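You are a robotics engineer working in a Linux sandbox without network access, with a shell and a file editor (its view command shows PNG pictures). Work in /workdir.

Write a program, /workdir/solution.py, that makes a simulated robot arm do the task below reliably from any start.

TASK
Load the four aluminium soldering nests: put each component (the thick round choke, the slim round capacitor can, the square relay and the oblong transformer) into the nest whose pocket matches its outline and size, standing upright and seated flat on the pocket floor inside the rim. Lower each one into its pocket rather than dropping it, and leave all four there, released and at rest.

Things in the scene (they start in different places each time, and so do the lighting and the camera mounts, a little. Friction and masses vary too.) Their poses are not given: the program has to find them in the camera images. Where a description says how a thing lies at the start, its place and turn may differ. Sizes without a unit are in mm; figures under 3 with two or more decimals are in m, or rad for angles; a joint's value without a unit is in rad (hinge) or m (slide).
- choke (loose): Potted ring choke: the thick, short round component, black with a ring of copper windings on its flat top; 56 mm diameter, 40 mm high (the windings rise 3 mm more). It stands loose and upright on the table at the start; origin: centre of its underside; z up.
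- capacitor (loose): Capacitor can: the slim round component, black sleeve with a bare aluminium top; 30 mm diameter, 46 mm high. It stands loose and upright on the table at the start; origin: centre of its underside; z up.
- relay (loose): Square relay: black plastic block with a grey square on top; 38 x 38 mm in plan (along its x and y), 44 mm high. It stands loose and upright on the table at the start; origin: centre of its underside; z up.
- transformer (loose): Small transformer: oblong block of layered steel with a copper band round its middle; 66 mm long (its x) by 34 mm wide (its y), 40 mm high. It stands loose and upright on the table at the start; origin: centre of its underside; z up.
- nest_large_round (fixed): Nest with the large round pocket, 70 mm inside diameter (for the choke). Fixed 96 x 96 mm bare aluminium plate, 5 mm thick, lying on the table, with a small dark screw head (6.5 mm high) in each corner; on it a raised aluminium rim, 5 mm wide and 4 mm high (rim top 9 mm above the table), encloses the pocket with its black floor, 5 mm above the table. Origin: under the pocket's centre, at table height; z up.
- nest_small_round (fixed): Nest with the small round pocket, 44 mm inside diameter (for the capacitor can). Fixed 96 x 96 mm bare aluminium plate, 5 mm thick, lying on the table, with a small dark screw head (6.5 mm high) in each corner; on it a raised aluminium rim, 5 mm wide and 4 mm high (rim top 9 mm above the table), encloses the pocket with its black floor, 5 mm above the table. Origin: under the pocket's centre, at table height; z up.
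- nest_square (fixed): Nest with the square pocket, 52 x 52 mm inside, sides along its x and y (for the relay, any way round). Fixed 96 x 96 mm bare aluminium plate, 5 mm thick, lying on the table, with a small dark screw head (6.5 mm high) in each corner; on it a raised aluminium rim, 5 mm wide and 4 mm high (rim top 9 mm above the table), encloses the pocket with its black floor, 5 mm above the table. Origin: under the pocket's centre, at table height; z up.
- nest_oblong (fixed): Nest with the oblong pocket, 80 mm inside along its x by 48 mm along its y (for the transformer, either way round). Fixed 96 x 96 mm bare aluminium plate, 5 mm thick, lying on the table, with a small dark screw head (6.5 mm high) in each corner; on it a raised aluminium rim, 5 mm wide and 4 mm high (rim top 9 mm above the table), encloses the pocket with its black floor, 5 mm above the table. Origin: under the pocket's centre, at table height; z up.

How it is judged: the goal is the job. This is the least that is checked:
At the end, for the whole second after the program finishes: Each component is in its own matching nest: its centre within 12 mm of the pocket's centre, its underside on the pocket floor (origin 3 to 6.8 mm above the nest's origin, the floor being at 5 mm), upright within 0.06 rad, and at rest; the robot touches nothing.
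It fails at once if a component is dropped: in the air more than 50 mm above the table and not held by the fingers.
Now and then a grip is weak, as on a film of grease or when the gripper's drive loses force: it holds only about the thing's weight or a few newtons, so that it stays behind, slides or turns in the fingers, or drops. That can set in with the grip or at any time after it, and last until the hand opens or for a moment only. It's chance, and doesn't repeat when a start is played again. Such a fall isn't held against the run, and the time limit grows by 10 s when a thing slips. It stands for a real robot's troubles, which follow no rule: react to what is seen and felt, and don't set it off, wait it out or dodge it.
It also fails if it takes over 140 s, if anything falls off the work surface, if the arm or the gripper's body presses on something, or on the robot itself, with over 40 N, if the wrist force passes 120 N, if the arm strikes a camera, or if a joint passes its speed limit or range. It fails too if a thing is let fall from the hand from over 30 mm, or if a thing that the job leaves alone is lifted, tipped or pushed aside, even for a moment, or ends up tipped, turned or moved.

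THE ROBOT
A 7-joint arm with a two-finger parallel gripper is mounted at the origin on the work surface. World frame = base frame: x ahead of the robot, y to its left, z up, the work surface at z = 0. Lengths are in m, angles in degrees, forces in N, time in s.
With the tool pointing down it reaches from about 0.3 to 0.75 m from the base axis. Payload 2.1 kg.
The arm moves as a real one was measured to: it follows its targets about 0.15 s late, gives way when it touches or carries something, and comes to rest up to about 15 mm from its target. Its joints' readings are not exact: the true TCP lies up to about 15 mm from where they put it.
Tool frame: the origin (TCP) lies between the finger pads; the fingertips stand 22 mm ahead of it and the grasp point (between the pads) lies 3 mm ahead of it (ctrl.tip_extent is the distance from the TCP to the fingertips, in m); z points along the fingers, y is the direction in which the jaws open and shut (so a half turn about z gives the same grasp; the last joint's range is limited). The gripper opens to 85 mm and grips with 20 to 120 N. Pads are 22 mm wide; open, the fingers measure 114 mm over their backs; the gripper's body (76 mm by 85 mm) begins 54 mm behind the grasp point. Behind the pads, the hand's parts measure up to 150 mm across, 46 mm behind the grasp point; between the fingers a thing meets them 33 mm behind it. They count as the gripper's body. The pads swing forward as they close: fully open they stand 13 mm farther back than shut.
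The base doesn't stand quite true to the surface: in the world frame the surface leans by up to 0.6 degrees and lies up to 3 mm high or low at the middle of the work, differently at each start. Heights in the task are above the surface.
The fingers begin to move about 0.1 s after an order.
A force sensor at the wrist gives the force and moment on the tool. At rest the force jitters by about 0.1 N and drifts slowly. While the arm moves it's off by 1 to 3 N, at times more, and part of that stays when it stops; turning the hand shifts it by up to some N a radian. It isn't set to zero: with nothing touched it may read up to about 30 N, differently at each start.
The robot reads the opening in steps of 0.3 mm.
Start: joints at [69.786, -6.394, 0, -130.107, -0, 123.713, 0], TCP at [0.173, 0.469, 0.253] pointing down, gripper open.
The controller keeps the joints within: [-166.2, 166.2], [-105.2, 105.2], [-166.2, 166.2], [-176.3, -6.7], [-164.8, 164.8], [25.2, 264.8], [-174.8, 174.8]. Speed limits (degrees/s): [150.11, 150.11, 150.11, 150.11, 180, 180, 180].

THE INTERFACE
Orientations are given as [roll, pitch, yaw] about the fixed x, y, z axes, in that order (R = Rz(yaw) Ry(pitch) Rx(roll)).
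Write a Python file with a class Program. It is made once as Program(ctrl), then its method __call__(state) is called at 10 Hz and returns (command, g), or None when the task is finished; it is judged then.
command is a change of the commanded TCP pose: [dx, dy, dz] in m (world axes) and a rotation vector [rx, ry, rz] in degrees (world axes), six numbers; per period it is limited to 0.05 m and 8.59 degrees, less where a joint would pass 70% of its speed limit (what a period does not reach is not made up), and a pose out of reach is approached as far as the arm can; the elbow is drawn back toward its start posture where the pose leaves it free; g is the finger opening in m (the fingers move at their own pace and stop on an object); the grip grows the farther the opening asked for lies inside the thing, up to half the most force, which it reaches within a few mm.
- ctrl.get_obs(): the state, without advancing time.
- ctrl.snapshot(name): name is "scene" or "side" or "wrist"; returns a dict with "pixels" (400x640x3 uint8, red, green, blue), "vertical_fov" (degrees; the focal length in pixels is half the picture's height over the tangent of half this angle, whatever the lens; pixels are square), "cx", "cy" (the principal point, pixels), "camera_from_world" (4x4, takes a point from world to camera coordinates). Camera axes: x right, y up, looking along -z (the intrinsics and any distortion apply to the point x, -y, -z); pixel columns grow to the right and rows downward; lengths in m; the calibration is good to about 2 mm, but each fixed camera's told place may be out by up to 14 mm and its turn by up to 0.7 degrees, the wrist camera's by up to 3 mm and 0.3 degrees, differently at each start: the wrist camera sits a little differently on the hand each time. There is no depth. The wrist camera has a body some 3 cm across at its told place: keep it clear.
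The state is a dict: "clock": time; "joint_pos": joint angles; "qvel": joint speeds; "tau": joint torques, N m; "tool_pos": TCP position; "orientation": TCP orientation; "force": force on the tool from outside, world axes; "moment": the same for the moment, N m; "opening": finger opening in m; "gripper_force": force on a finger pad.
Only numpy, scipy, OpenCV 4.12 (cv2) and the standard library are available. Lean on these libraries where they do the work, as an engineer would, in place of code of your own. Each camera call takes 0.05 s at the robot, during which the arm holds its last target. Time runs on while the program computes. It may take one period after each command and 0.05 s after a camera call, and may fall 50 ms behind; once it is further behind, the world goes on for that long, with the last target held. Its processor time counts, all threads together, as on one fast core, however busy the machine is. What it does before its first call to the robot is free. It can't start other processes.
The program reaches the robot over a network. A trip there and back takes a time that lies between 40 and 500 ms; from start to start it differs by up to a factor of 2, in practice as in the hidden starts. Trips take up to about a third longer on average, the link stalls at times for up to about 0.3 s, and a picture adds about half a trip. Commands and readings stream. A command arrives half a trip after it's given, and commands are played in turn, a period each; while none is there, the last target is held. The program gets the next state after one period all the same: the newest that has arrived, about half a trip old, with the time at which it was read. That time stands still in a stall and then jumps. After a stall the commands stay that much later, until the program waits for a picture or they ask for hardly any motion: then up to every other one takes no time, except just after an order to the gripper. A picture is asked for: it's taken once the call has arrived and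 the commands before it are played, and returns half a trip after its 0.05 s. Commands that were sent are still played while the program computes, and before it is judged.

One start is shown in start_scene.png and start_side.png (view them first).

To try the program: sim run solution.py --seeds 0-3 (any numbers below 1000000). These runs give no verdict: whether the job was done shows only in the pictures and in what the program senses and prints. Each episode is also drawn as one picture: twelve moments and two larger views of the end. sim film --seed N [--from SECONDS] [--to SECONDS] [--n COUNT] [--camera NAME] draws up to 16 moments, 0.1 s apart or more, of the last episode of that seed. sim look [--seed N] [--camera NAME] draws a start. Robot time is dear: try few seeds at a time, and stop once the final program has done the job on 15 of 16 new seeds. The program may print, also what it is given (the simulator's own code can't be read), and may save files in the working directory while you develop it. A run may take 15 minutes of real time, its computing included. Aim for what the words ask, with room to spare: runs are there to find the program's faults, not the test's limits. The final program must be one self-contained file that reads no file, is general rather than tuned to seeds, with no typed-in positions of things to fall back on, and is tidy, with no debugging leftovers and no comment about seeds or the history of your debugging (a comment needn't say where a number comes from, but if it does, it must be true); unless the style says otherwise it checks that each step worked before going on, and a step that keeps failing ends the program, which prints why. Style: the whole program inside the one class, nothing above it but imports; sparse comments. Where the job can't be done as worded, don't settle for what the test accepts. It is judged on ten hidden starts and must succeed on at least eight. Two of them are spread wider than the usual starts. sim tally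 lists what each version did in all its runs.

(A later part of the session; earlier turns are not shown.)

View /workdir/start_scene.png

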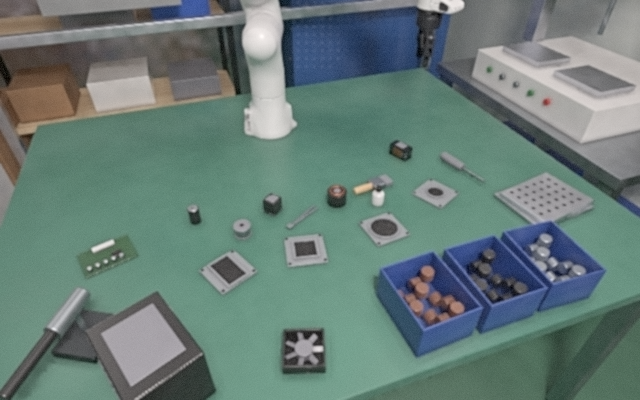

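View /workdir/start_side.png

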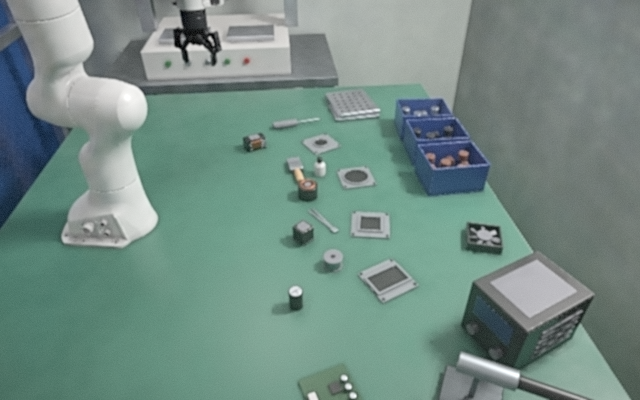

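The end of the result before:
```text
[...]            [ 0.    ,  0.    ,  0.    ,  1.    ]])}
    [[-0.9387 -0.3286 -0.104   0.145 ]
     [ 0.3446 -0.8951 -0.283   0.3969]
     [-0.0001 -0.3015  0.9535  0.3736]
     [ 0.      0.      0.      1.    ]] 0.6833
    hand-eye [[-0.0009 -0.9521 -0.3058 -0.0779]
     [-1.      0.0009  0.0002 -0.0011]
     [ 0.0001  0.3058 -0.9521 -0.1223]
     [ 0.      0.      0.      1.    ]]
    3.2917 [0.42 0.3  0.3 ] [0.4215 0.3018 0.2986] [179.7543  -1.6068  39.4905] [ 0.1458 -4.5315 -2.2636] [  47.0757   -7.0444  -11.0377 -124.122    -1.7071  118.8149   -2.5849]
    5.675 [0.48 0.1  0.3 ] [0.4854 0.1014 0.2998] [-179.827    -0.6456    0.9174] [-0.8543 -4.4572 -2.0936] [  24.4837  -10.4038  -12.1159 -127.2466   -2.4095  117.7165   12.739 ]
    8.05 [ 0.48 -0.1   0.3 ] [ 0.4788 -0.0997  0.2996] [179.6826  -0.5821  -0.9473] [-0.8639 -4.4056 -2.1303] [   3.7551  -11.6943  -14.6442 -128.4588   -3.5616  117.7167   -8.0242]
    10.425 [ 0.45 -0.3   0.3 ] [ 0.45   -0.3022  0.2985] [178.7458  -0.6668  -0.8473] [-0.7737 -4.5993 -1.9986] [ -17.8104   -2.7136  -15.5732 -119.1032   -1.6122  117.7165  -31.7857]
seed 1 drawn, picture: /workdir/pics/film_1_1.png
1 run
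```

```bash
cd /workdir; python3 -c "
import cv2,numpy as np,pickle
np.set_printoptions(precision=4,suppress=True,linewidth=200)
S,L=pickle.load(open('data/p0.pkl','rb'))
im=[d['pixels'][:,:,::-1] for n,d,o in S]
cv2.imwrite('m.png',np.vstack([np.hstack(im[3:5]),np.hstack(im[5:7])]))
from scipy.spatial.transform import Rotation as Ro
for n,d,o in S[2:]:
  H=np.eye(4);H[:3,:3]=Ro.from_euler('xyz',o['orientation'],degrees=True).as_matrix();H[:3,3]=o['tool_pos']
  print(np.linalg.inv(d['camera_from_world']@H)[:3].ravel())
for st,p,R in L[1:85]: print(round(st['clock'],2),p,st['tool_pos'],st['orientation'],st['force'])
"
```

View /workdir/m.png

```text
[-0.0009 -0.9521 -0.3058 -0.0779 -1.      0.0009  0.0002 -0.0011  0.0001  0.3058 -0.9521 -0.1223]
[-0.0012 -0.9521 -0.3058 -0.0778 -1.      0.0009  0.001  -0.0011 -0.0007  0.3058 -0.9521 -0.1222]
[-0.0014 -0.9522 -0.3054 -0.0778 -1.      0.0009  0.0016 -0.0012 -0.0012  0.3054 -0.9522 -0.1223]
[-0.0006 -0.952  -0.3061 -0.0778 -1.      0.0001  0.0017 -0.0012 -0.0016  0.3061 -0.952  -0.1222]
[-0.0011 -0.9521 -0.3057 -0.0778 -1.      0.0011  0.0003 -0.0011  0.      0.3057 -0.9521 -0.1222]
0.77 [0.1755 0.4672 0.2515] [0.1727 0.4691 0.251 ] [179.9999   0.2577  69.7882] [ 0.7247 -4.5476 -2.056 ]
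0.88 [0.1833 0.4618 0.2531] [0.1727 0.4691 0.251 ] [179.9997   0.2578  69.7882] [ 0.635  -4.5625 -2.1663]
0.98 [0.1955 0.4535 0.2555] [0.1727 0.4691 0.251 ] [179.9999   0.2576  69.7872] [ 0.4909 -4.5445 -2.1184]
1.08 [0.2113 0.4427 0.2586] [0.1742 0.4686 0.251 ] [-179.9934    0.258    69.6081] [-0.7589 -4.082  -1.856 ]
1.18 [0.2301 0.4299 0.2623] [0.1816 0.4657 0.251 ] [-179.9455    0.2521   68.6892] [-1.4574 -4.0722 -2.7   ]
1.29 [0.251  0.4156 0.2665] [0.1975 0.4595 0.2523] [-179.8438    0.1057   66.7212] [-0.2953 -4.2434 -1.3365]
1.38 [0.2733 0.4003 0.2709] [0.2135 0.4524 0.2548] [-179.807    -0.1742   64.8913] [ 0.8845 -3.1616 -1.7269]
1.47 [0.2964 0.3846 0.2755] [0.2327 0.4415 0.2584] [-179.8007   -0.3976   62.7685] [ 0.7468 -3.1779 -3.3236]
1.57 [0.3194 0.3688 0.2801] [0.2563 0.4253 0.2635] [-179.8096   -0.5253   60.0683] [-0.1387 -3.2378 -3.4126]
1.65 [0.3418 0.3535 0.2845] [0.2732 0.413  0.2674] [-179.812    -0.6318   58.0867] [-0.6041 -2.7384 -2.5244]
1.79 [0.3626 0.3392 0.2886] [0.3052 0.3882 0.2735] [-179.7754   -0.9406   54.1965] [-1.0715 -3.4728 -1.3722]
1.89 [0.3814 0.3264 0.2923] [0.3271 0.3705 0.277 ] [-179.7243   -1.1904   51.4344] [-0.3079 -4.958  -1.0704]
1.99 [0.3972 0.3156 0.2955] [0.3483 0.3542 0.2816] [-179.6642   -1.4409   48.7549] [-0.011  -4.6225 -2.4493]
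2.08 [0.4094 0.3073 0.2979] [0.3659 0.3403 0.2869] [-179.5797   -1.704    46.4431] [ 1.4164 -3.9174 -2.1814]
2.17 [0.4172 0.3019 0.2994] [0.3817 0.3277 0.292 ] [-179.5051   -1.9359   44.3372] [ 1.8369 -3.7629 -2.2831]
2.29 [0.42 0.3  0.3 ] [0.399  0.3148 0.2965] [-179.5348   -2.0804   42.0761] [ 1.4406 -4.7998 -1.1028]
2.39 [0.42 0.3  0.3 ] [0.4101 0.3074 0.2982] [-179.6529   -2.0405   40.6903] [ 0.9302 -4.9596 -1.3526]
2.49 [0.42 0.3  0.3 ] [0.4171 0.3035 0.2986] [-179.7984   -1.9234   39.8865] [ 0.6144 -4.6762 -2.107 ]
2.58 [0.42 0.3  0.3 ] [0.4207 0.302  0.2985] [-179.8948   -1.7955   39.5228] [ 0.5106 -4.5938 -2.1318]
2.69 [0.42 0.3  0.3 ] [0.4218 0.3018 0.2982] [-179.9533   -1.6705   39.4475] [ 0.1206 -4.8843 -2.1407]
2.78 [0.42 0.3  0.3 ] [0.4214 0.3023 0.2981] [-179.9962   -1.6232   39.519 ] [-0.1785 -4.5913 -1.8347]
2.89 [0.42 0.3  0.3 ] [0.4211 0.3025 0.2982] [179.9479  -1.6101  39.5675] [-0.2155 -4.7122 -2.0289]
2.98 [0.42 0.3  0.3 ] [0.4212 0.3024 0.2983] [179.9016  -1.6079  39.549 ] [-0.3179 -4.7091 -2.1913]
3.08 [0.42 0.3  0.3 ] [0.4213 0.302  0.2984] [179.8532  -1.6074  39.5138] [-0.0333 -4.8552 -2.1632]
3.18 [0.42 0.3  0.3 ] [0.4214 0.3019 0.2985] [179.8054  -1.607   39.4953] [-0.0331 -4.6289 -2.1029]
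3.29 [0.42 0.3  0.3 ] [0.4215 0.3018 0.2986] [179.7543  -1.6068  39.4905] [ 0.1458 -4.5315 -2.2636]
3.67 [0.4214 0.2953 0.3   ] [0.4216 0.3014 0.2988] [179.6142  -1.6055  39.4602] [ 0.0155 -4.7228 -2.2022]
3.77 [0.4252 0.2826 0.3   ] [0.4217 0.3014 0.2988] [179.6095  -1.6047  39.4566] [ 0.0672 -4.6092 -2.2096]
3.88 [0.431  0.2635 0.3   ] [0.4218 0.301  0.2988] [179.6076  -1.5867  39.4084] [-0.4523 -3.9646 -2.4377]
3.97 [0.438  0.2399 0.3   ] [0.4235 0.2978 0.2986] [179.6098  -1.4866  39.0189] [-1.0884 -3.4636 -3.3428]
4.05 [0.4459 0.2136 0.3   ] [0.4277 0.2901 0.2983] [179.6193  -1.2829  38.0462] [-0.628  -2.6617 -1.8466]
4.17 [0.4541 0.1864 0.3   ] [0.4388 0.2689 0.2976] [179.6919  -0.859   34.6417] [-0.095 -3.692 -1.866]
4.24 [0.462  0.1601 0.3   ] [0.4454 0.2535 0.2972] [179.806   -0.6666  31.944 ] [-0.0545 -4.2183 -2.722 ]
4.36 [0.469  0.1365 0.3   ] [0.456  0.2223 0.297 ] [-179.8801   -0.4723   26.3227] [ 1.4995 -4.9358 -0.2406]
4.47 [0.4748 0.1174 0.3   ] [0.4644 0.1914 0.2977] [-179.6783   -0.4657   20.6449] [-0.0241 -4.4416 -2.4259]
4.58 [0.4786 0.1047 0.3   ] [0.4716 0.1617 0.2985] [-179.5531   -0.5129   15.0092] [ 0.6251 -5.3566 -0.7965]
4.67 [0.48 0.1  0.3 ] [0.4768 0.1393 0.2991] [-179.4653   -0.537    10.6012] [ 0.351  -6.2628 -2.8593]
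4.77 [0.48 0.1  0.3 ] [0.4815 0.1197 0.2992] [-179.3855   -0.5271    6.5107] [-0.1218 -6.069  -1.9996]
4.87 [0.48 0.1  0.3 ] [0.4846 0.1065 0.2991] [-179.352    -0.4993    3.5319] [-0.3232 -5.4714 -2.1176]
4.97 [0.48 0.1  0.3 ] [0.4858 0.1007 0.2991] [-179.3437   -0.4884    1.8969] [-0.7648 -6.1082 -2.0956]
5.08 [0.48 0.1  0.3 ] [0.4858 0.1009 0.2992] [-179.3655   -0.4946    1.2775] [-1.024  -4.66   -2.1424]
5.16 [0.48 0.1  0.3 ] [0.4855 0.1024 0.2994] [-179.4275   -0.5228    1.1476] [-0.8636 -4.6782 -1.8962]
5.28 [0.48 0.1  0.3 ] [0.4853 0.1031 0.2996] [-179.5248   -0.5652    1.0926] [-0.6341 -4.3325 -1.9866]
5.38 [0.48 0.1  0.3 ] [0.4854 0.1024 0.2997] [-179.6004   -0.5887    1.0153] [-0.9331 -4.6766 -2.3958]
5.47 [0.48 0.1  0.3 ] [0.4855 0.1017 0.2997] [-179.6744   -0.6065    0.9384] [-0.9352 -4.7354 -2.0792]
5.57 [0.48 0.1  0.3 ] [0.4855 0.1014 0.2998] [-179.7446   -0.6248    0.9168] [-0.6172 -4.4933 -1.8089]
5.67 [0.48 0.1  0.3 ] [0.4854 0.1014 0.2998] [-179.827    -0.6456    0.9174] [-0.8543 -4.4572 -2.0936]
6.04 [0.48   0.0953 0.3   ] [0.4854 0.1007 0.2999] [179.9526  -0.7021   0.8623] [-0.9901 -4.6434 -1.9904]
6.14 [0.48   0.0826 0.3   ] [0.4854 0.1006 0.2999] [179.943   -0.7045   0.8583] [-1.0999 -4.5342 -2.0404]
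6.22 [0.48   0.0635 0.3   ] [0.4854 0.1001 0.2999] [179.9368  -0.6974   0.7971] [-1.1316 -3.6056 -1.8778]
6.34 [0.48   0.0399 0.3   ] [0.4861 0.0947 0.2993] [179.9207  -0.6346   0.1723] [-1.7252 -3.4428 -2.6325]
6.42 [0.48   0.0136 0.3   ] [0.4872 0.085  0.2985] [179.9029  -0.5356  -0.5651] [-0.0551 -2.316  -1.685 ]
6.55 [ 0.48   -0.0136  0.3   ] [0.489  0.0596 0.2976] [179.9558  -0.3929  -1.1517] [-1.0758 -2.3416 -1.3997]
6.65 [ 0.48   -0.0399  0.3   ] [0.4896 0.0324 0.2976] [-179.9758   -0.382    -1.4245] [-0.7723 -5.2155 -2.2606]
6.74 [ 0.48   -0.0635  0.3   ] [0.4892 0.006  0.2982] [-179.8871   -0.4387   -1.5781] [-0.828  -5.8081 -1.0671]
6.84 [ 0.48   -0.0826  0.3   ] [ 0.488  -0.019   0.2988] [-179.716    -0.5218   -1.6743] [-1.0374 -4.1525 -3.6995]
6.95 [ 0.48   -0.0953  0.3   ] [ 0.4865 -0.0425  0.299 ] [-179.7221   -0.5623   -1.6058] [-2.2815 -3.8315 -1.4716]
7.05 [ 0.48 -0.1   0.3 ] [ 0.4841 -0.0645  0.2984] [-179.6844   -0.5263   -1.5734] [-0.0261 -4.6289 -2.8286]
7.14 [ 0.48 -0.1   0.3 ] [ 0.4813 -0.0824  0.2981] [-179.5723   -0.5115   -1.5578] [-1.044  -4.4837 -1.9926]
7.24 [ 0.48 -0.1   0.3 ] [ 0.4791 -0.0955  0.2982] [-179.534    -0.5519   -1.4842] [-1.3353 -6.393  -2.8414]
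7.34 [ 0.48 -0.1   0.3 ] [ 0.4785 -0.1003  0.2987] [-179.551    -0.6188   -1.3553] [-1.3262 -5.3432 -1.9306]
7.45 [ 0.48 -0.1   0.3 ] [ 0.4788 -0.0994  0.299 ] [-179.6111   -0.6425   -1.167 ] [-0.8378 -4.5975 -1.8521]
7.53 [ 0.48 -0.1   0.3 ] [ 0.4792 -0.0979  0.2993] [-179.7135   -0.6555   -0.981 ] [-0.9972 -4.4443 -2.269 ]
7.62 [ 0.48 -0.1   0.3 ] [ 0.4793 -0.0975  0.2995] [-179.8306   -0.6628   -0.9217] [-0.9028 -4.3114 -2.2349]
7.74 [ 0.48 -0.1   0.3 ] [ 0.4791 -0.0984  0.2996] [-179.9666   -0.6509   -0.9787] [-0.8394 -4.8393 -1.6073]
7.84 [ 0.48 -0.1   0.3 ] [ 0.4789 -0.0992  0.2996] [179.9194  -0.6304  -0.99  ] [-1.0425 -4.3528 -1.9172]
7.95 [ 0.48 -0.1   0.3 ] [ 0.4788 -0.0996  0.2996] [179.795   -0.6049  -0.9729] [-0.6496 -4.6827 -1.9737]
8.05 [ 0.48 -0.1   0.3 ] [ 0.4788 -0.0997  0.2996] [179.6826  -0.5821  -0.9473] [-0.8639 -4.4056 -2.1303]
8.42 [ 0.4793 -0.1047  0.3   ] [ 0.4786 -0.1007  0.2996] [179.3658  -0.5186  -0.882 ] [-0.8683 -4.5888 -1.8836]
8.53 [ 0.4774 -0.1174  0.3   ] [ 0.4786 -0.1007  0.2996] [179.3528  -0.5116  -0.8796] [-0.9525 -4.5101 -2.0972]
8.61 [ 0.4745 -0.1365  0.3   ] [ 0.4786 -0.101   0.2995] [179.3491  -0.5094  -0.8777] [-0.8519 -3.8301 -2.1057]
8.7 [ 0.471  -0.1601  0.3   ] [ 0.478  -0.1035  0.2995] [179.336   -0.4948  -0.8765] [-0.6252 -3.3928 -2.4082]
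8.82 [ 0.467  -0.1864  0.3   ] [ 0.4756 -0.1149  0.2993] [179.3157  -0.4587  -0.9208] [-0.4537 -3.7887 -2.2426]
8.92 [ 0.463  -0.2136  0.3   ] [ 0.4723 -0.1334  0.2995] [179.3198  -0.4746  -1.0226] [-2.0059 -2.8918 -2.7035]
9.03 [ 0.459  -0.2399  0.3   ] [ 0.4674 -0.1601  0.2999] [179.3741  -0.5399  -1.1664] [-1.0044 -4.7391 -2.6991]
9.08 [ 0.4555 -0.2635  0.3   ] [ 0.4644 -0.1761  0.3001] [179.3791  -0.5768  -1.2278] [-0.6121 -4.9386 -2.3564]
9.22 [ 0.4526 -0.2826  0.3   ] [ 0.4571 -0.2154  0.3005] [179.2194  -0.6184  -1.2723] [ 0.4452 -4.5392 -1.6948]
9.32 [ 0.4507 -0.2953  0.3   ] [ 0.4529 -0.2395  0.3006] [179.0491  -0.6154  -1.2515] [-0.7553 -4.7644 -2.4683]
9.41 [ 0.45 -0.3   0.3 ] [ 0.4496 -0.2613  0.3005] [178.9663  -0.6471  -1.2248] [-1.3339 -4.4283 -3.014 ]
9.53 [ 0.45 -0.3   0.3 ] [ 0.447  -0.2839  0.3   ] [178.8978  -0.6926  -1.1762] [-1.7825 -5.2567 -2.4778]
9.62 [ 0.45 -0.3   0.3 ] [ 0.4465 -0.297   0.2993] [178.8555  -0.7056  -1.1181] [-1.2947 -6.1047 -1.4732]
9.72 [ 0.45 -0.3   0.3 ] [ 0.4473 -0.3031  0.2985] [178.8534  -0.6862  -1.0571] [-0.8607 -5.6687 -2.1866]
9.82 [ 0.45 -0.3   0.3 ] [ 0.4487 -0.3035  0.298 ] [178.8478  -0.6558  -0.97  ] [-0.6985 -4.9589 -1.8282]
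9.91 [ 0.45 -0.3   0.3 ] [ 0.45   -0.3021  0.298 ] [178.8198  -0.65    -0.7766] [-1.0486 -4.3627 -2.1455]
```

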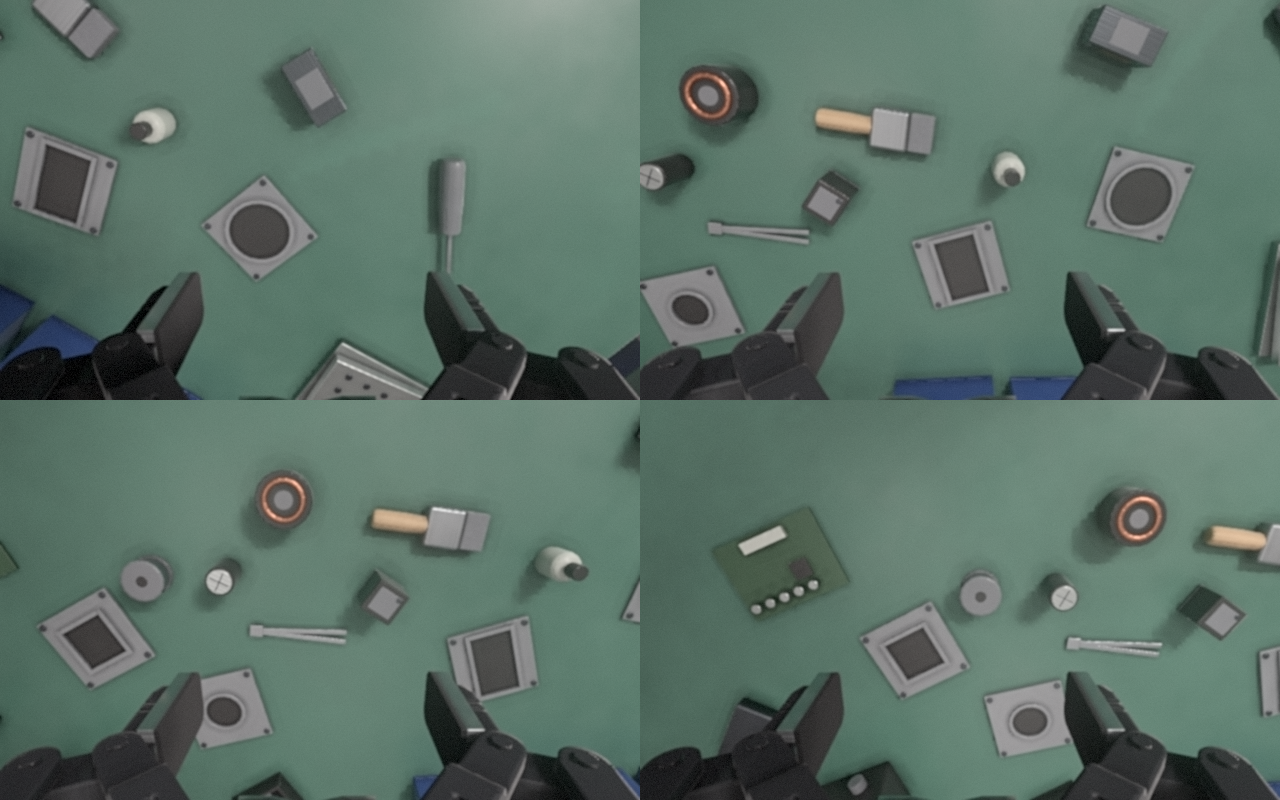

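```bash
cd /workdir; cat > probe1.py <<'E'
import numpy as np, cv2, pickle, time, os
from scipy.spatial.transform import Rotation as Ro
np.set_printoptions(precision=4,suppress=True,linewidth=200)
class Program:
    def __init__(s,ctrl):
        s.c=ctrl; s.g=s.run(); s.log=[]; s.shots=[]
    def __call__(s,st):
        s.st=st; s.log.append((dict(st),getattr(s,'p',None),getattr(s,'R',None)))
        return next(s.g,None)
    def snap(s,n):
        d=s.c.snapshot(n); o=s.c.get_obs(); s.shots.append((n,d,o)); return d
    def go(s,p,R,v=0.04,w=2):
        p0=s.p; R0=s.R; p=np.array(p); rv=(R*R0.inv()).as_rotvec()
        n=int(max(np.linalg.norm(p-p0)/v,np.degrees(np.linalg.norm(rv))/7,2)*1.5)+1
        for i in range(1,n+1):
            u=i/n; u=u*u*(3-2*u); q=p0+(p-p0)*u; Q=Ro.from_rotvec(rv*u)*R0
            c=np.r_[q-s.p,(Q*s.R.inv()).as_rotvec(degrees=True)]; s.p=q; s.R=Q
            yield c,0.085
        for i in range(w): yield np.zeros(6),0.085
    def run(s):
        s.p=np.array(s.st['tool_pos']); s.R=Ro.from_euler('xyz',s.st['orientation'],degrees=True)
        for n in ('scene','side'): s.snap(n)
        for a in (44,22,0,-22,-44):
            r=np.radians(a)
            yield from s.go((.48*np.cos(r),.48*np.sin(r),.34),Ro.from_euler('xyz',[180,0,a],degrees=True))
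            s.snap('wrist'); print(s.c.get_obs()['clock'],end=' ')
        n='data/s_%d.pkl'%int(s.shots[0][1]['vertical_fov']*1e4); print(n)
        pickle.dump((s.shots,s.log),open(n,'wb'))
E
sim run probe1.py --seeds 1-6
```

```text
seed 1: ran (7.87 s)
  peaks (forces smoothed over 0.04 s; joint_speed as a share of its limit): {'wrist_N': 2.73, 'joint_speed': 0.24}
  printed:
    1.8083 2.975 4.175 5.325 6.5083 data/s_517900.pkl
seed 2: ran (7.75 s)
  peaks (forces smoothed over 0.04 s; joint_speed as a share of its limit): {'wrist_N': 2.74, 'joint_speed': 0.24}
  printed:
    1.7833 2.9083 4.025 5.2667 6.4 data/s_517900.pkl
seed 3: ran (7.35 s)
  peaks (forces smoothed over 0.04 s; joint_speed as a share of its limit): {'wrist_N': 2.74, 'joint_speed': 0.24}
  printed:
    1.6167 2.6917 3.8 4.9083 6.0083 data/s_517900.pkl
seed 4: ran (7.59 s)
  peaks (forces smoothed over 0.04 s; joint_speed as a share of its limit): {'wrist_N': 3.22, 'joint_speed': 0.24}
  printed:
    1.675 2.7917 3.8833 5.1333 6.25 data/s_517900.pkl
seed 5: ran (7.6 s)
  peaks (forces smoothed over 0.04 s; joint_speed as a share of its limit): {'wrist_N': 2.75, 'joint_speed': 0.24}
  printed:
    1.7917 2.925 4.025 5.1417 6.2583 data/s_517900.pkl
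seed 6: ran (7.97 s)
  peaks (forces smoothed over 0.04 s; joint_speed as a share of its limit): {'wrist_N': 4.63, 'joint_speed': 0.24}
  printed:
    1.9417 3.0917 4.25 5.4417 6.5917 data/s_517900.pkl
seed 1 drawn, picture: /workdir/pics/film_7_1.png
seed 2 drawn, picture: /workdir/pics/film_7_2.png
seed 3 drawn, picture: /workdir/pics/film_7_3.png
seed 4 drawn, picture: /workdir/pics/film_7_4.png
seed 5 drawn, picture: /workdir/pics/film_7_5.png
seed 6 drawn, picture: /workdir/pics/film_7_6.png
6 run
```

```bash
cd /workdir; mv data/s_517900.pkl data/s6.pkl; cat > vis.py <<'E'
import cv2,numpy as np,pickle
def proj(d,P):
    T=np.array(d['camera_from_world']); c=P@T[:3,:3].T+T[:3,3]; f=200/np.tan(np.radians(d['vertical_fov'])/2)
    return np.stack([d['cx']+f*c[...,0]/-c[...,2],d['cy']-f*c[...,1]/-c[...,2]],-1)
def rect(d,z=0.005,res=0.001):
    X,Y=np.meshgrid(np.arange(.1,.9,res),np.arange(-.6,.7,res),indexing='ij')
    uv=proj(d,np.stack([X,Y,X*0+z],-1)).astype('f4')
    return cv2.remap(d['pixels'][:,:,::-1].copy(),uv[...,0],uv[...,1],1)
E
python3 -c "
from vis import *
S,L=pickle.load(open('data/s6.pkl','rb'))
im=[d['pixels'][:,:,::-1] for n,d,o in S]
cv2.imwrite('m.png',np.vstack([np.hstack(im[1:3]),np.hstack(im[3:5]),np.hstack(im[5:7])]))
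R=np.array([rect(d) for n,d,o in S[2:]]).astype(float); w=(R.sum(-1,keepdims=True)>0)
cv2.imwrite('m2.png',(R.sum(0)/np.maximum(w.sum(0),1)).astype('u1'))
print([d.keys() for n,d,o in S][-1], S[-1][1]['vertical_fov'],S[-1][1]['cx'])
"
```

View /workdir/m.png

View /workdir/m2.png

```text
dict_keys(['pixels', 'vertical_fov', 'cx', 'cy', 'camera_from_world']) 54.94156641747873 323.0133357884037
```

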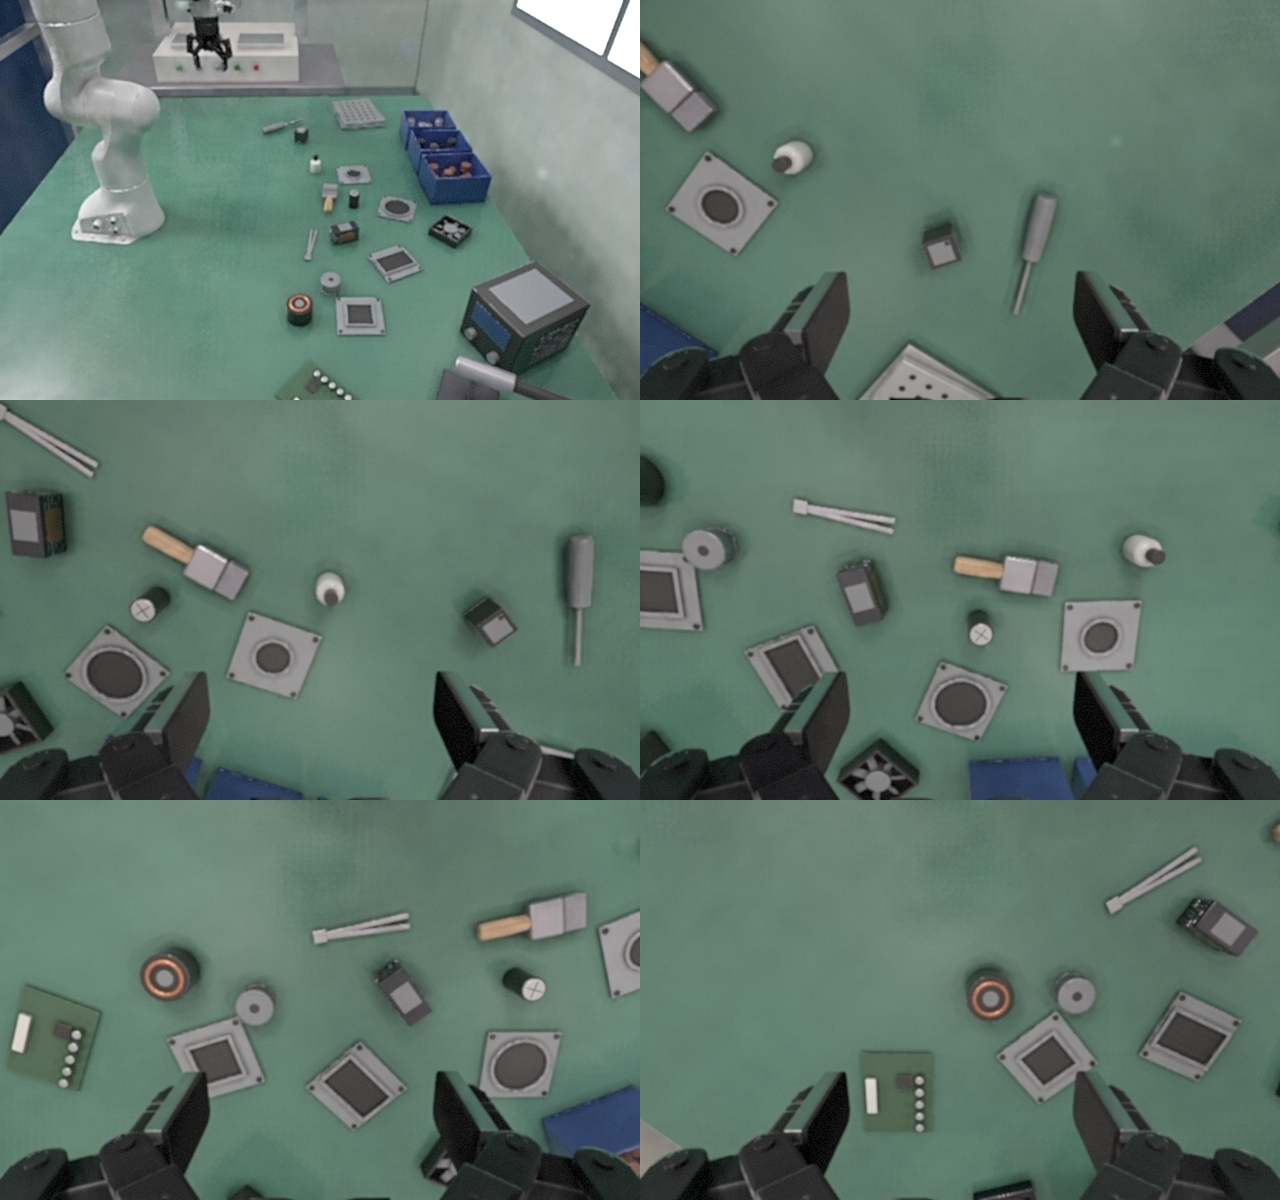

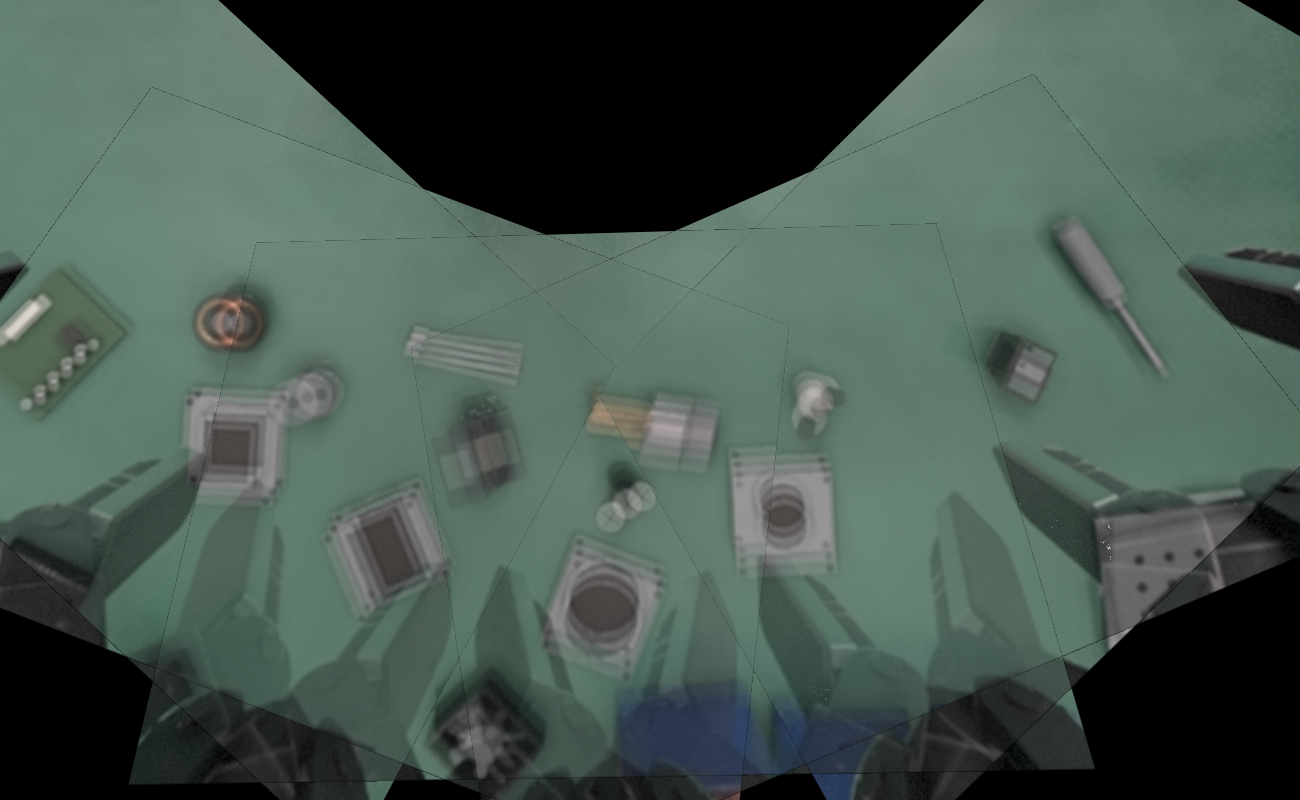

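```bash
cd /workdir; python3 - <<'E'
s=open('probe1.py').read()
i=s.index("        for n in ('scene'")
s=s[:i]+'''        for x,y in [(.455,.42),(.58,.022),(.535,-.115),(.415,-.37),(.65,-.21),(.705,0)]:
            R=Ro.from_euler('xyz',[180,0,np.degrees(np.arctan2(y,x))],degrees=True)
            yield from s.go((x,y,.11),R,w=8)
            s.snap('wrist'); print(s.p-s.st['tool_pos'],(R*Ro.from_euler('xyz',s.st['orientation'],degrees=True).inv()).as_rotvec(degrees=True))
            if x in(.535,.705):
                for d in [(.002,0,0),(.002,0,0),(-.004,0,0),(0,.002,0),(0,.002,0),(0,-.004,0),(0,0,-.03),(0,0,.03)]:
                    yield from s.go(s.p+d,R,w=7,v=.01)
                    print('  ',d,(s.p-s.st['tool_pos'])*1e3)
                    if d[2]<0: s.snap('wrist')
        pickle.dump((s.shots,s.log),open('data/c6.pkl','wb'))
'''
open('probe2.py','w').write(s)
E
sim run probe2.py --seeds 6; python3 -c "
from vis import *
S,L=pickle.load(open('data/c6.pkl','rb'))
im=[d['pixels'][:,:,::-1] for n,d,o in S]
z=[cv2.resize(i[70:330,190:450],None,fx=2,fy=2,interpolation=2) for i in im]
cv2.imwrite('m.png',np.vstack([np.hstack(z[0:3]),np.hstack([z[4],z[5],z[7]])]))
"
```

View /workdir/m.png

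```text
seed 6: ran (33.24 s)
  peaks (forces smoothed over 0.04 s; joint_speed as a share of its limit): {'wrist_N': 2.72, 'joint_speed': 0.29}
  printed:
    [0.0022 0.0025 0.0002] [ 0.4554  0.4757 -0.6698]
    [0.0032 0.0005 0.0002] [ 0.1523  0.0719 -0.4217]
    [-0.0014  0.0002  0.003 ] [-0.5284 -0.8224 -0.7387]
       (0.002, 0, 0) [-0.2503 -0.778   3.6969]
       (0.002, 0, 0) [ 1.1266 -1.238   3.8278]
       (-0.004, 0, 0) [-2.7387 -0.4162  3.6413]
       (0, 0.002, 0) [-3.0982 -0.309   3.6008]
       (0, 0.002, 0) [-3.0141 -0.3631  3.5657]
       (0, -0.004, 0) [-2.2503 -0.8064  3.5985]
       (0, 0, -0.03) [ 2.4706 -1.4953  1.9236]
       (0, 0, 0.03) [-6.2436 -0.0762  1.7122]
    [0.0005 0.0021 0.0008] [ 1.4911  0.7402 -0.6306]
    [-0.0025 -0.0022  0.0013] [-0.2265  1.6927  0.1288]
    [-0.001  -0.0016  0.0007] [-0.6838  1.5125  0.0529]
       (0.002, 0, 0) [-0.6629  1.0836  0.5379]
       (0.002, 0, 0) [-0.6535  1.1214  0.5115]
       (-0.004, 0, 0) [-4.2372  1.013   0.7954]
       (0, 0.002, 0) [-4.1932  1.0641  0.8834]
       (0, 0.002, 0) [-4.1653  1.0737  0.93  ]
       (0, -0.004, 0) [-4.1413  1.1778  0.9965]
       (0, 0, -0.03) [3.4221 0.889  1.678 ]
       (0, 0, 0.03) [-6.3168  1.0456  2.0985]
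seed 6 drawn, picture: /workdir/pics/film_8_6.png
1 run
```

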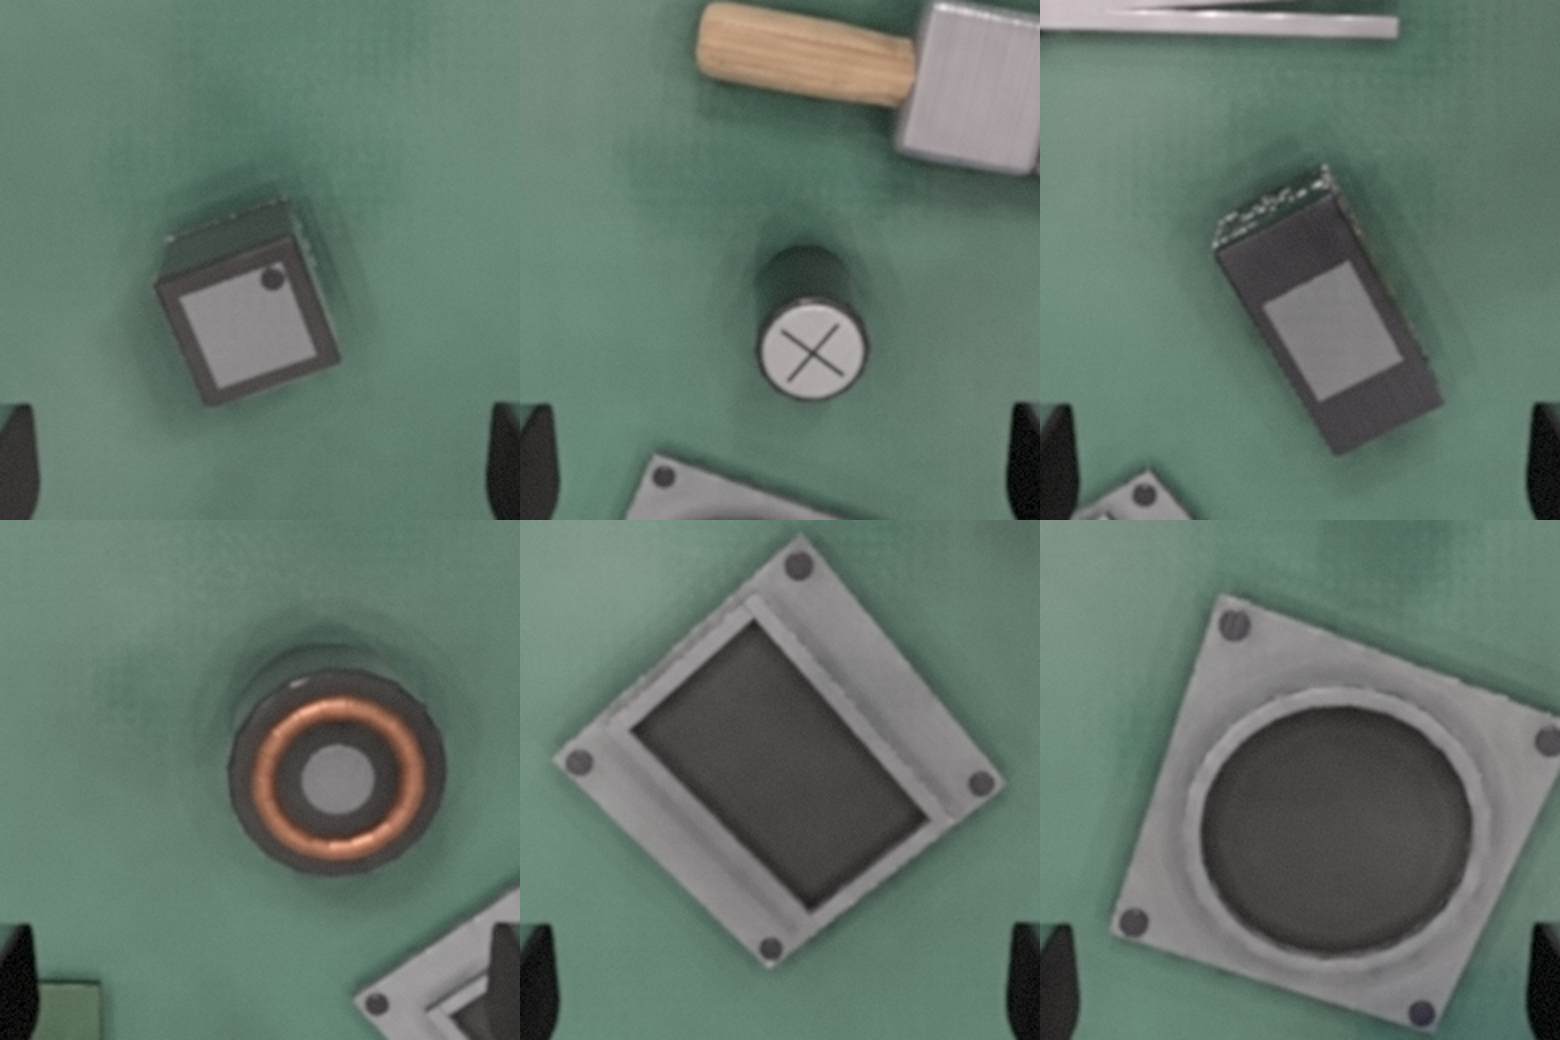

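```bash
cd /workdir; cat > meas.py <<'E'
from vis import *
S,L=pickle.load(open('data/c6.pkl','rb'))
out=[]
for i,(x,y,z) in zip([0,1,2,4,5,7],[(.455,.42,.044),(.58,.022,.046),(.535,-.115,.04),(.415,-.37,.04),(.65,-.21,.005),(.705,0,.005)]):
    d=S[i][1]; a=np.arange(-.075,.075,.0003); X,Y=np.meshgrid(x+a,y+a,indexing='ij')
    uv=proj(d,np.stack([X,Y,X*0+z],-1)).astype('f4'); out.append(cv2.remap(d['pixels'][:,:,::-1].copy(),uv[...,0],uv[...,1],2))
cv2.imwrite('m.png',np.vstack([np.hstack(out[:3]),np.hstack(out[3:])]))
np.set_printoptions(precision=1,suppress=True,linewidth=200)
for st,p,R in L[120:160]: print(round(st['clock'],2),p*1e3,(p-st['tool_pos'])*1e3,st['orientation'],st['force'],st['qvel'])
E
python3 meas.py
```

View /workdir/m.png

```text
12.88 [ 535. -115.  110.] [-2.3 -1.2  3.6] [-179.5    0.8  -11.5] [-2.4  5.2  0.9] [-1.5 -0.   0.1  0.  -0.3  0.   0. ]
12.99 [ 535. -115.  110.] [-2.1 -0.2  3.6] [-179.5    0.8  -11.5] [-1.9  5.1  0.6] [-0.8  0.   0.4  0.  -0.1 -0.1 -0. ]
13.07 [ 535. -115.  110.] [-2.1 -0.2  3.6] [-179.5    0.8  -11.5] [-1.7  5.1  0.7] [-0.3 -0.   0.6  0.   0.  -0.  -0. ]
13.19 [ 535. -115.  110.] [-2.2 -0.7  3.6] [-179.5    0.8  -11.5] [-1.9  5.3  0.5] [-0.2  0.   0.5  0.  -0.1 -0.   0. ]
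13.29 [ 535. -115.  110.] [-2.3 -0.8  3.6] [-179.5    0.8  -11.5] [-1.8  5.2  0.7] [-0.4 -0.   0.4  0.  -0.2 -0.  -0. ]
13.39 [ 535.  -115.   106.9] [-2.2 -0.7  0.5] [-179.5    0.8  -11.5] [-1.8  5.1  0.6] [-0.5  0.   0.4  0.  -0.1  0.   0. ]
13.47 [ 535.  -115.    99.4] [-2.2 -0.6 -7. ] [-179.5    0.8  -11.5] [-2.1  5.   0.7] [-0.4 -0.   0.4 -0.  -0.1 -0.   0. ]
13.59 [ 535.  -115.    90.6] [ -2.2  -0.6 -15.8] [-179.5    0.8  -11.5] [-1.8  5.2  0.7] [-0.4 -0.   0.4  0.1 -0.1 -0.   0. ]
13.68 [ 535.  -115.    83.1] [ -2.2  -0.7 -23.2] [-179.5    0.8  -11.5] [-1.7  4.9  0.8] [-0.4  0.   0.4 -0.4 -0.1  0.1  0. ]
13.78 [ 535. -115.   80.] [ -1.2  -0.9 -25.5] [-179.5    0.8  -11.5] [-1.5  5.   1.4] [-0.4 -0.   0.4 -3.3 -0.   2.7  0. ]
13.86 [ 535. -115.   80.] [  0.4  -1.1 -23.2] [-179.5    0.9  -11.5] [-1.5  4.7  1.9] [-0.5  1.7  0.5 -5.6  0.   7.4  0.1]
13.99 [ 535. -115.   80.] [  3.1  -1.6 -14.2] [-179.5    0.9  -11.5] [-2.6  5.8  0.9] [-0.4  8.6  0.5 -3.6  0.  12.  -0. ]
14.09 [ 535. -115.   80.] [ 3.6 -1.6 -5.5] [-179.5    0.9  -11.5] [-2.5  5.2  0.3] [-0.3  9.9  0.4  0.2  0.   9.6  0. ]
14.18 [ 535. -115.   80.] [ 3.4 -1.6 -0.2] [-179.6    0.8  -11.5] [-1.6  5.3  0.5] [-0.4  5.9  0.5  0.  -0.   6.3  0. ]
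14.29 [ 535. -115.   80.] [ 3.  -1.6  2.1] [-179.6    0.8  -11.5] [-2.1  5.2  0.6] [-0.3 -0.3  0.3  0.1  0.   0.6 -0. ]
14.38 [ 535. -115.   80.] [ 2.6 -1.5  2. ] [-179.5    0.7  -11.5] [-2.   5.2  0.9] [-0.3  0.1  0.3  0.1  0.   0.6  0. ]
14.47 [ 535. -115.   80.] [ 2.5 -1.5  1.9] [-179.5    0.7  -11.5] [-1.9  5.2  0.8] [-0.2  0.   0.3 -0.1 -0.1  0.1  0. ]
14.98 [ 535.  -115.    83.1] [ 2.5 -1.5  5. ] [-179.5    0.7  -11.4] [-1.9  5.1  0.9] [0. 0. 0. 0. 0. 0. 0.]
15.09 [ 535.  -115.    90.6] [ 2.5 -1.5 12.5] [-179.5    0.7  -11.4] [-1.8  5.1  1. ] [ 0.  -0.  -0.1 -0.   0.  -0.1 -0. ]
15.18 [ 535.  -115.    99.4] [ 2.4 -1.5 21.3] [-179.5    0.6  -11.4] [-2.   5.2  0.7] [-0.   0.1  0.   0.2 -0.1  0.   0. ]
15.29 [ 535.  -115.   106.9] [ 1.4 -1.3 27.7] [-179.5    0.5  -11.4] [-2.3  5.   0.2] [-0.1 -1.6  0.1  1.4 -0.2 -0.  -0. ]
15.38 [ 535. -115.  110.] [-1.  -0.9 27.4] [-179.5    0.1  -11.4] [-1.8  5.7 -0.2] [-0.1 -5.4  0.1  1.3 -0.2  0.  -0. ]
15.49 [ 535. -115.  110.] [-5.3 -0.1 18.1] [-179.5   -0.9  -11.4] [-1.8  4.6  0.2] [-0.1 -9.8  0.2 -0.1 -0.2 -1.2  0.1]
15.58 [ 535. -115.  110.] [-7.2  0.1  9.8] [-179.5   -1.3  -11.4] [-1.8  5.4  0.4] [-0.2 -9.8  0.1 -0.  -0.2 -7.2  0. ]
15.69 [ 535. -115.  110.] [-7.3  0.   3. ] [-179.5   -1.4  -11.4] [-1.6  5.3  1.5] [-0.3 -5.   0.2  0.  -0.2 -5.1 -0. ]
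15.78 [ 535. -115.  110.] [-6.9  0.   1.3] [-179.5   -1.4  -11.4] [-1.8  5.1  0.9] [-0.3 -0.1  0.2  0.  -0.1 -0.8  0. ]
15.88 [ 535. -115.  110.] [-6.4 -0.   1.6] [-179.5   -1.3  -11.4] [-1.7  5.1  0.5] [-0.2 -0.   0.1 -0.3 -0.1 -0.3 -0.1]
15.99 [ 535. -115.  110.] [-6.2 -0.   1.7] [-179.5   -1.3  -11.3] [-1.7  5.1  0.5] [-0.2  0.   0.2  0.  -0.  -0.   0. ]
16.09 [ 535. -115.  110.] [-6.2 -0.1  1.7] [-179.5   -1.3  -11.3] [-1.8  5.2  0.6] [-0.1 -0.1  0.2 -0.  -0.   0.  -0. ]
16.18 [ 532.2 -120.9  110. ] [-9.  -6.   1.7] [-179.5   -1.3  -11.3] [-1.8  5.1  0.7] [-0.1 -0.1  0.1 -0.1 -0.1 -0.  -0.1]
16.28 [ 524.5 -137.2  110. ] [-16.7 -22.3   1.7] [-179.5   -1.3  -11.3] [-1.7  5.1  0.6] [-0.1 -0.   0.2  0.1 -0.1 -0.1 -0. ]
16.39 [ 513.1 -161.6  110. ] [-28.  -46.1   1.8] [-179.5   -1.3  -11.4] [-1.4  5.4  0.7] [-1.8  0.  -0.1 -0.3 -0.  -0.   0. ]
16.49 [ 498.9 -191.6  110. ] [-40.2 -71.6   2.4] [-179.5   -1.2  -11.9] [-0.7  7.4  0.8] [-9.2  0.  -0.5 -1.8 -0.   0.  -0.1]
16.57 [ 483.2 -225.2  110. ] [-51.4 -93.5   3.8] [-179.5   -1.   -13.2] [0.4 7.4 0.4] [-13.8  -0.3  -7.2  -3.3  -0.    0.1   0.1]
16.68 [ 466.8 -259.8  110. ] [ -56.2 -100.1    5.6] [-179.8   -0.7  -16.2] [-0.7  6.  -0.1] [-19.7  -2.3 -14.7  -5.   -0.   -0.    0. ]
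16.79 [ 451.1 -293.4  110. ] [-55.4 -96.5   5.9] [179.7  -0.4 -20.3] [-0.8  5.1  0.3] [-23.8  -3.5 -17.2  -4.7  -0.    0.1  -0.3]
16.87 [ 436.9 -323.4  110. ] [-56.2 -99.2   5.3] [179.5  -0.4 -23.3] [-1.1  6.7  1.7] [-24.9  -3.1 -17.2  -3.1  -0.    0.   -1.7]
16.99 [ 425.5 -347.8  110. ] [-44.2 -78.4   3.8] [179.   -0.5 -28.2] [-2.6  3.   0.5] [-25.1  -0.4 -15.9  -0.    0.3  -0.1  -2.6]
17.05 [ 417.8 -364.1  110. ] [-40.3 -75.1   3.5] [178.8  -0.6 -30.5] [-3.   2.4  0.2] [-24.8   0.1 -14.7   0.    2.8   0.   -3.3]
17.05 [ 415. -370.  110.] [-43.1 -81.1   3.5] [178.8  -0.6 -30.5] [-3.   2.4  0.2] [-24.8   0.1 -14.7   0.    2.8   0.   -3.3]
```

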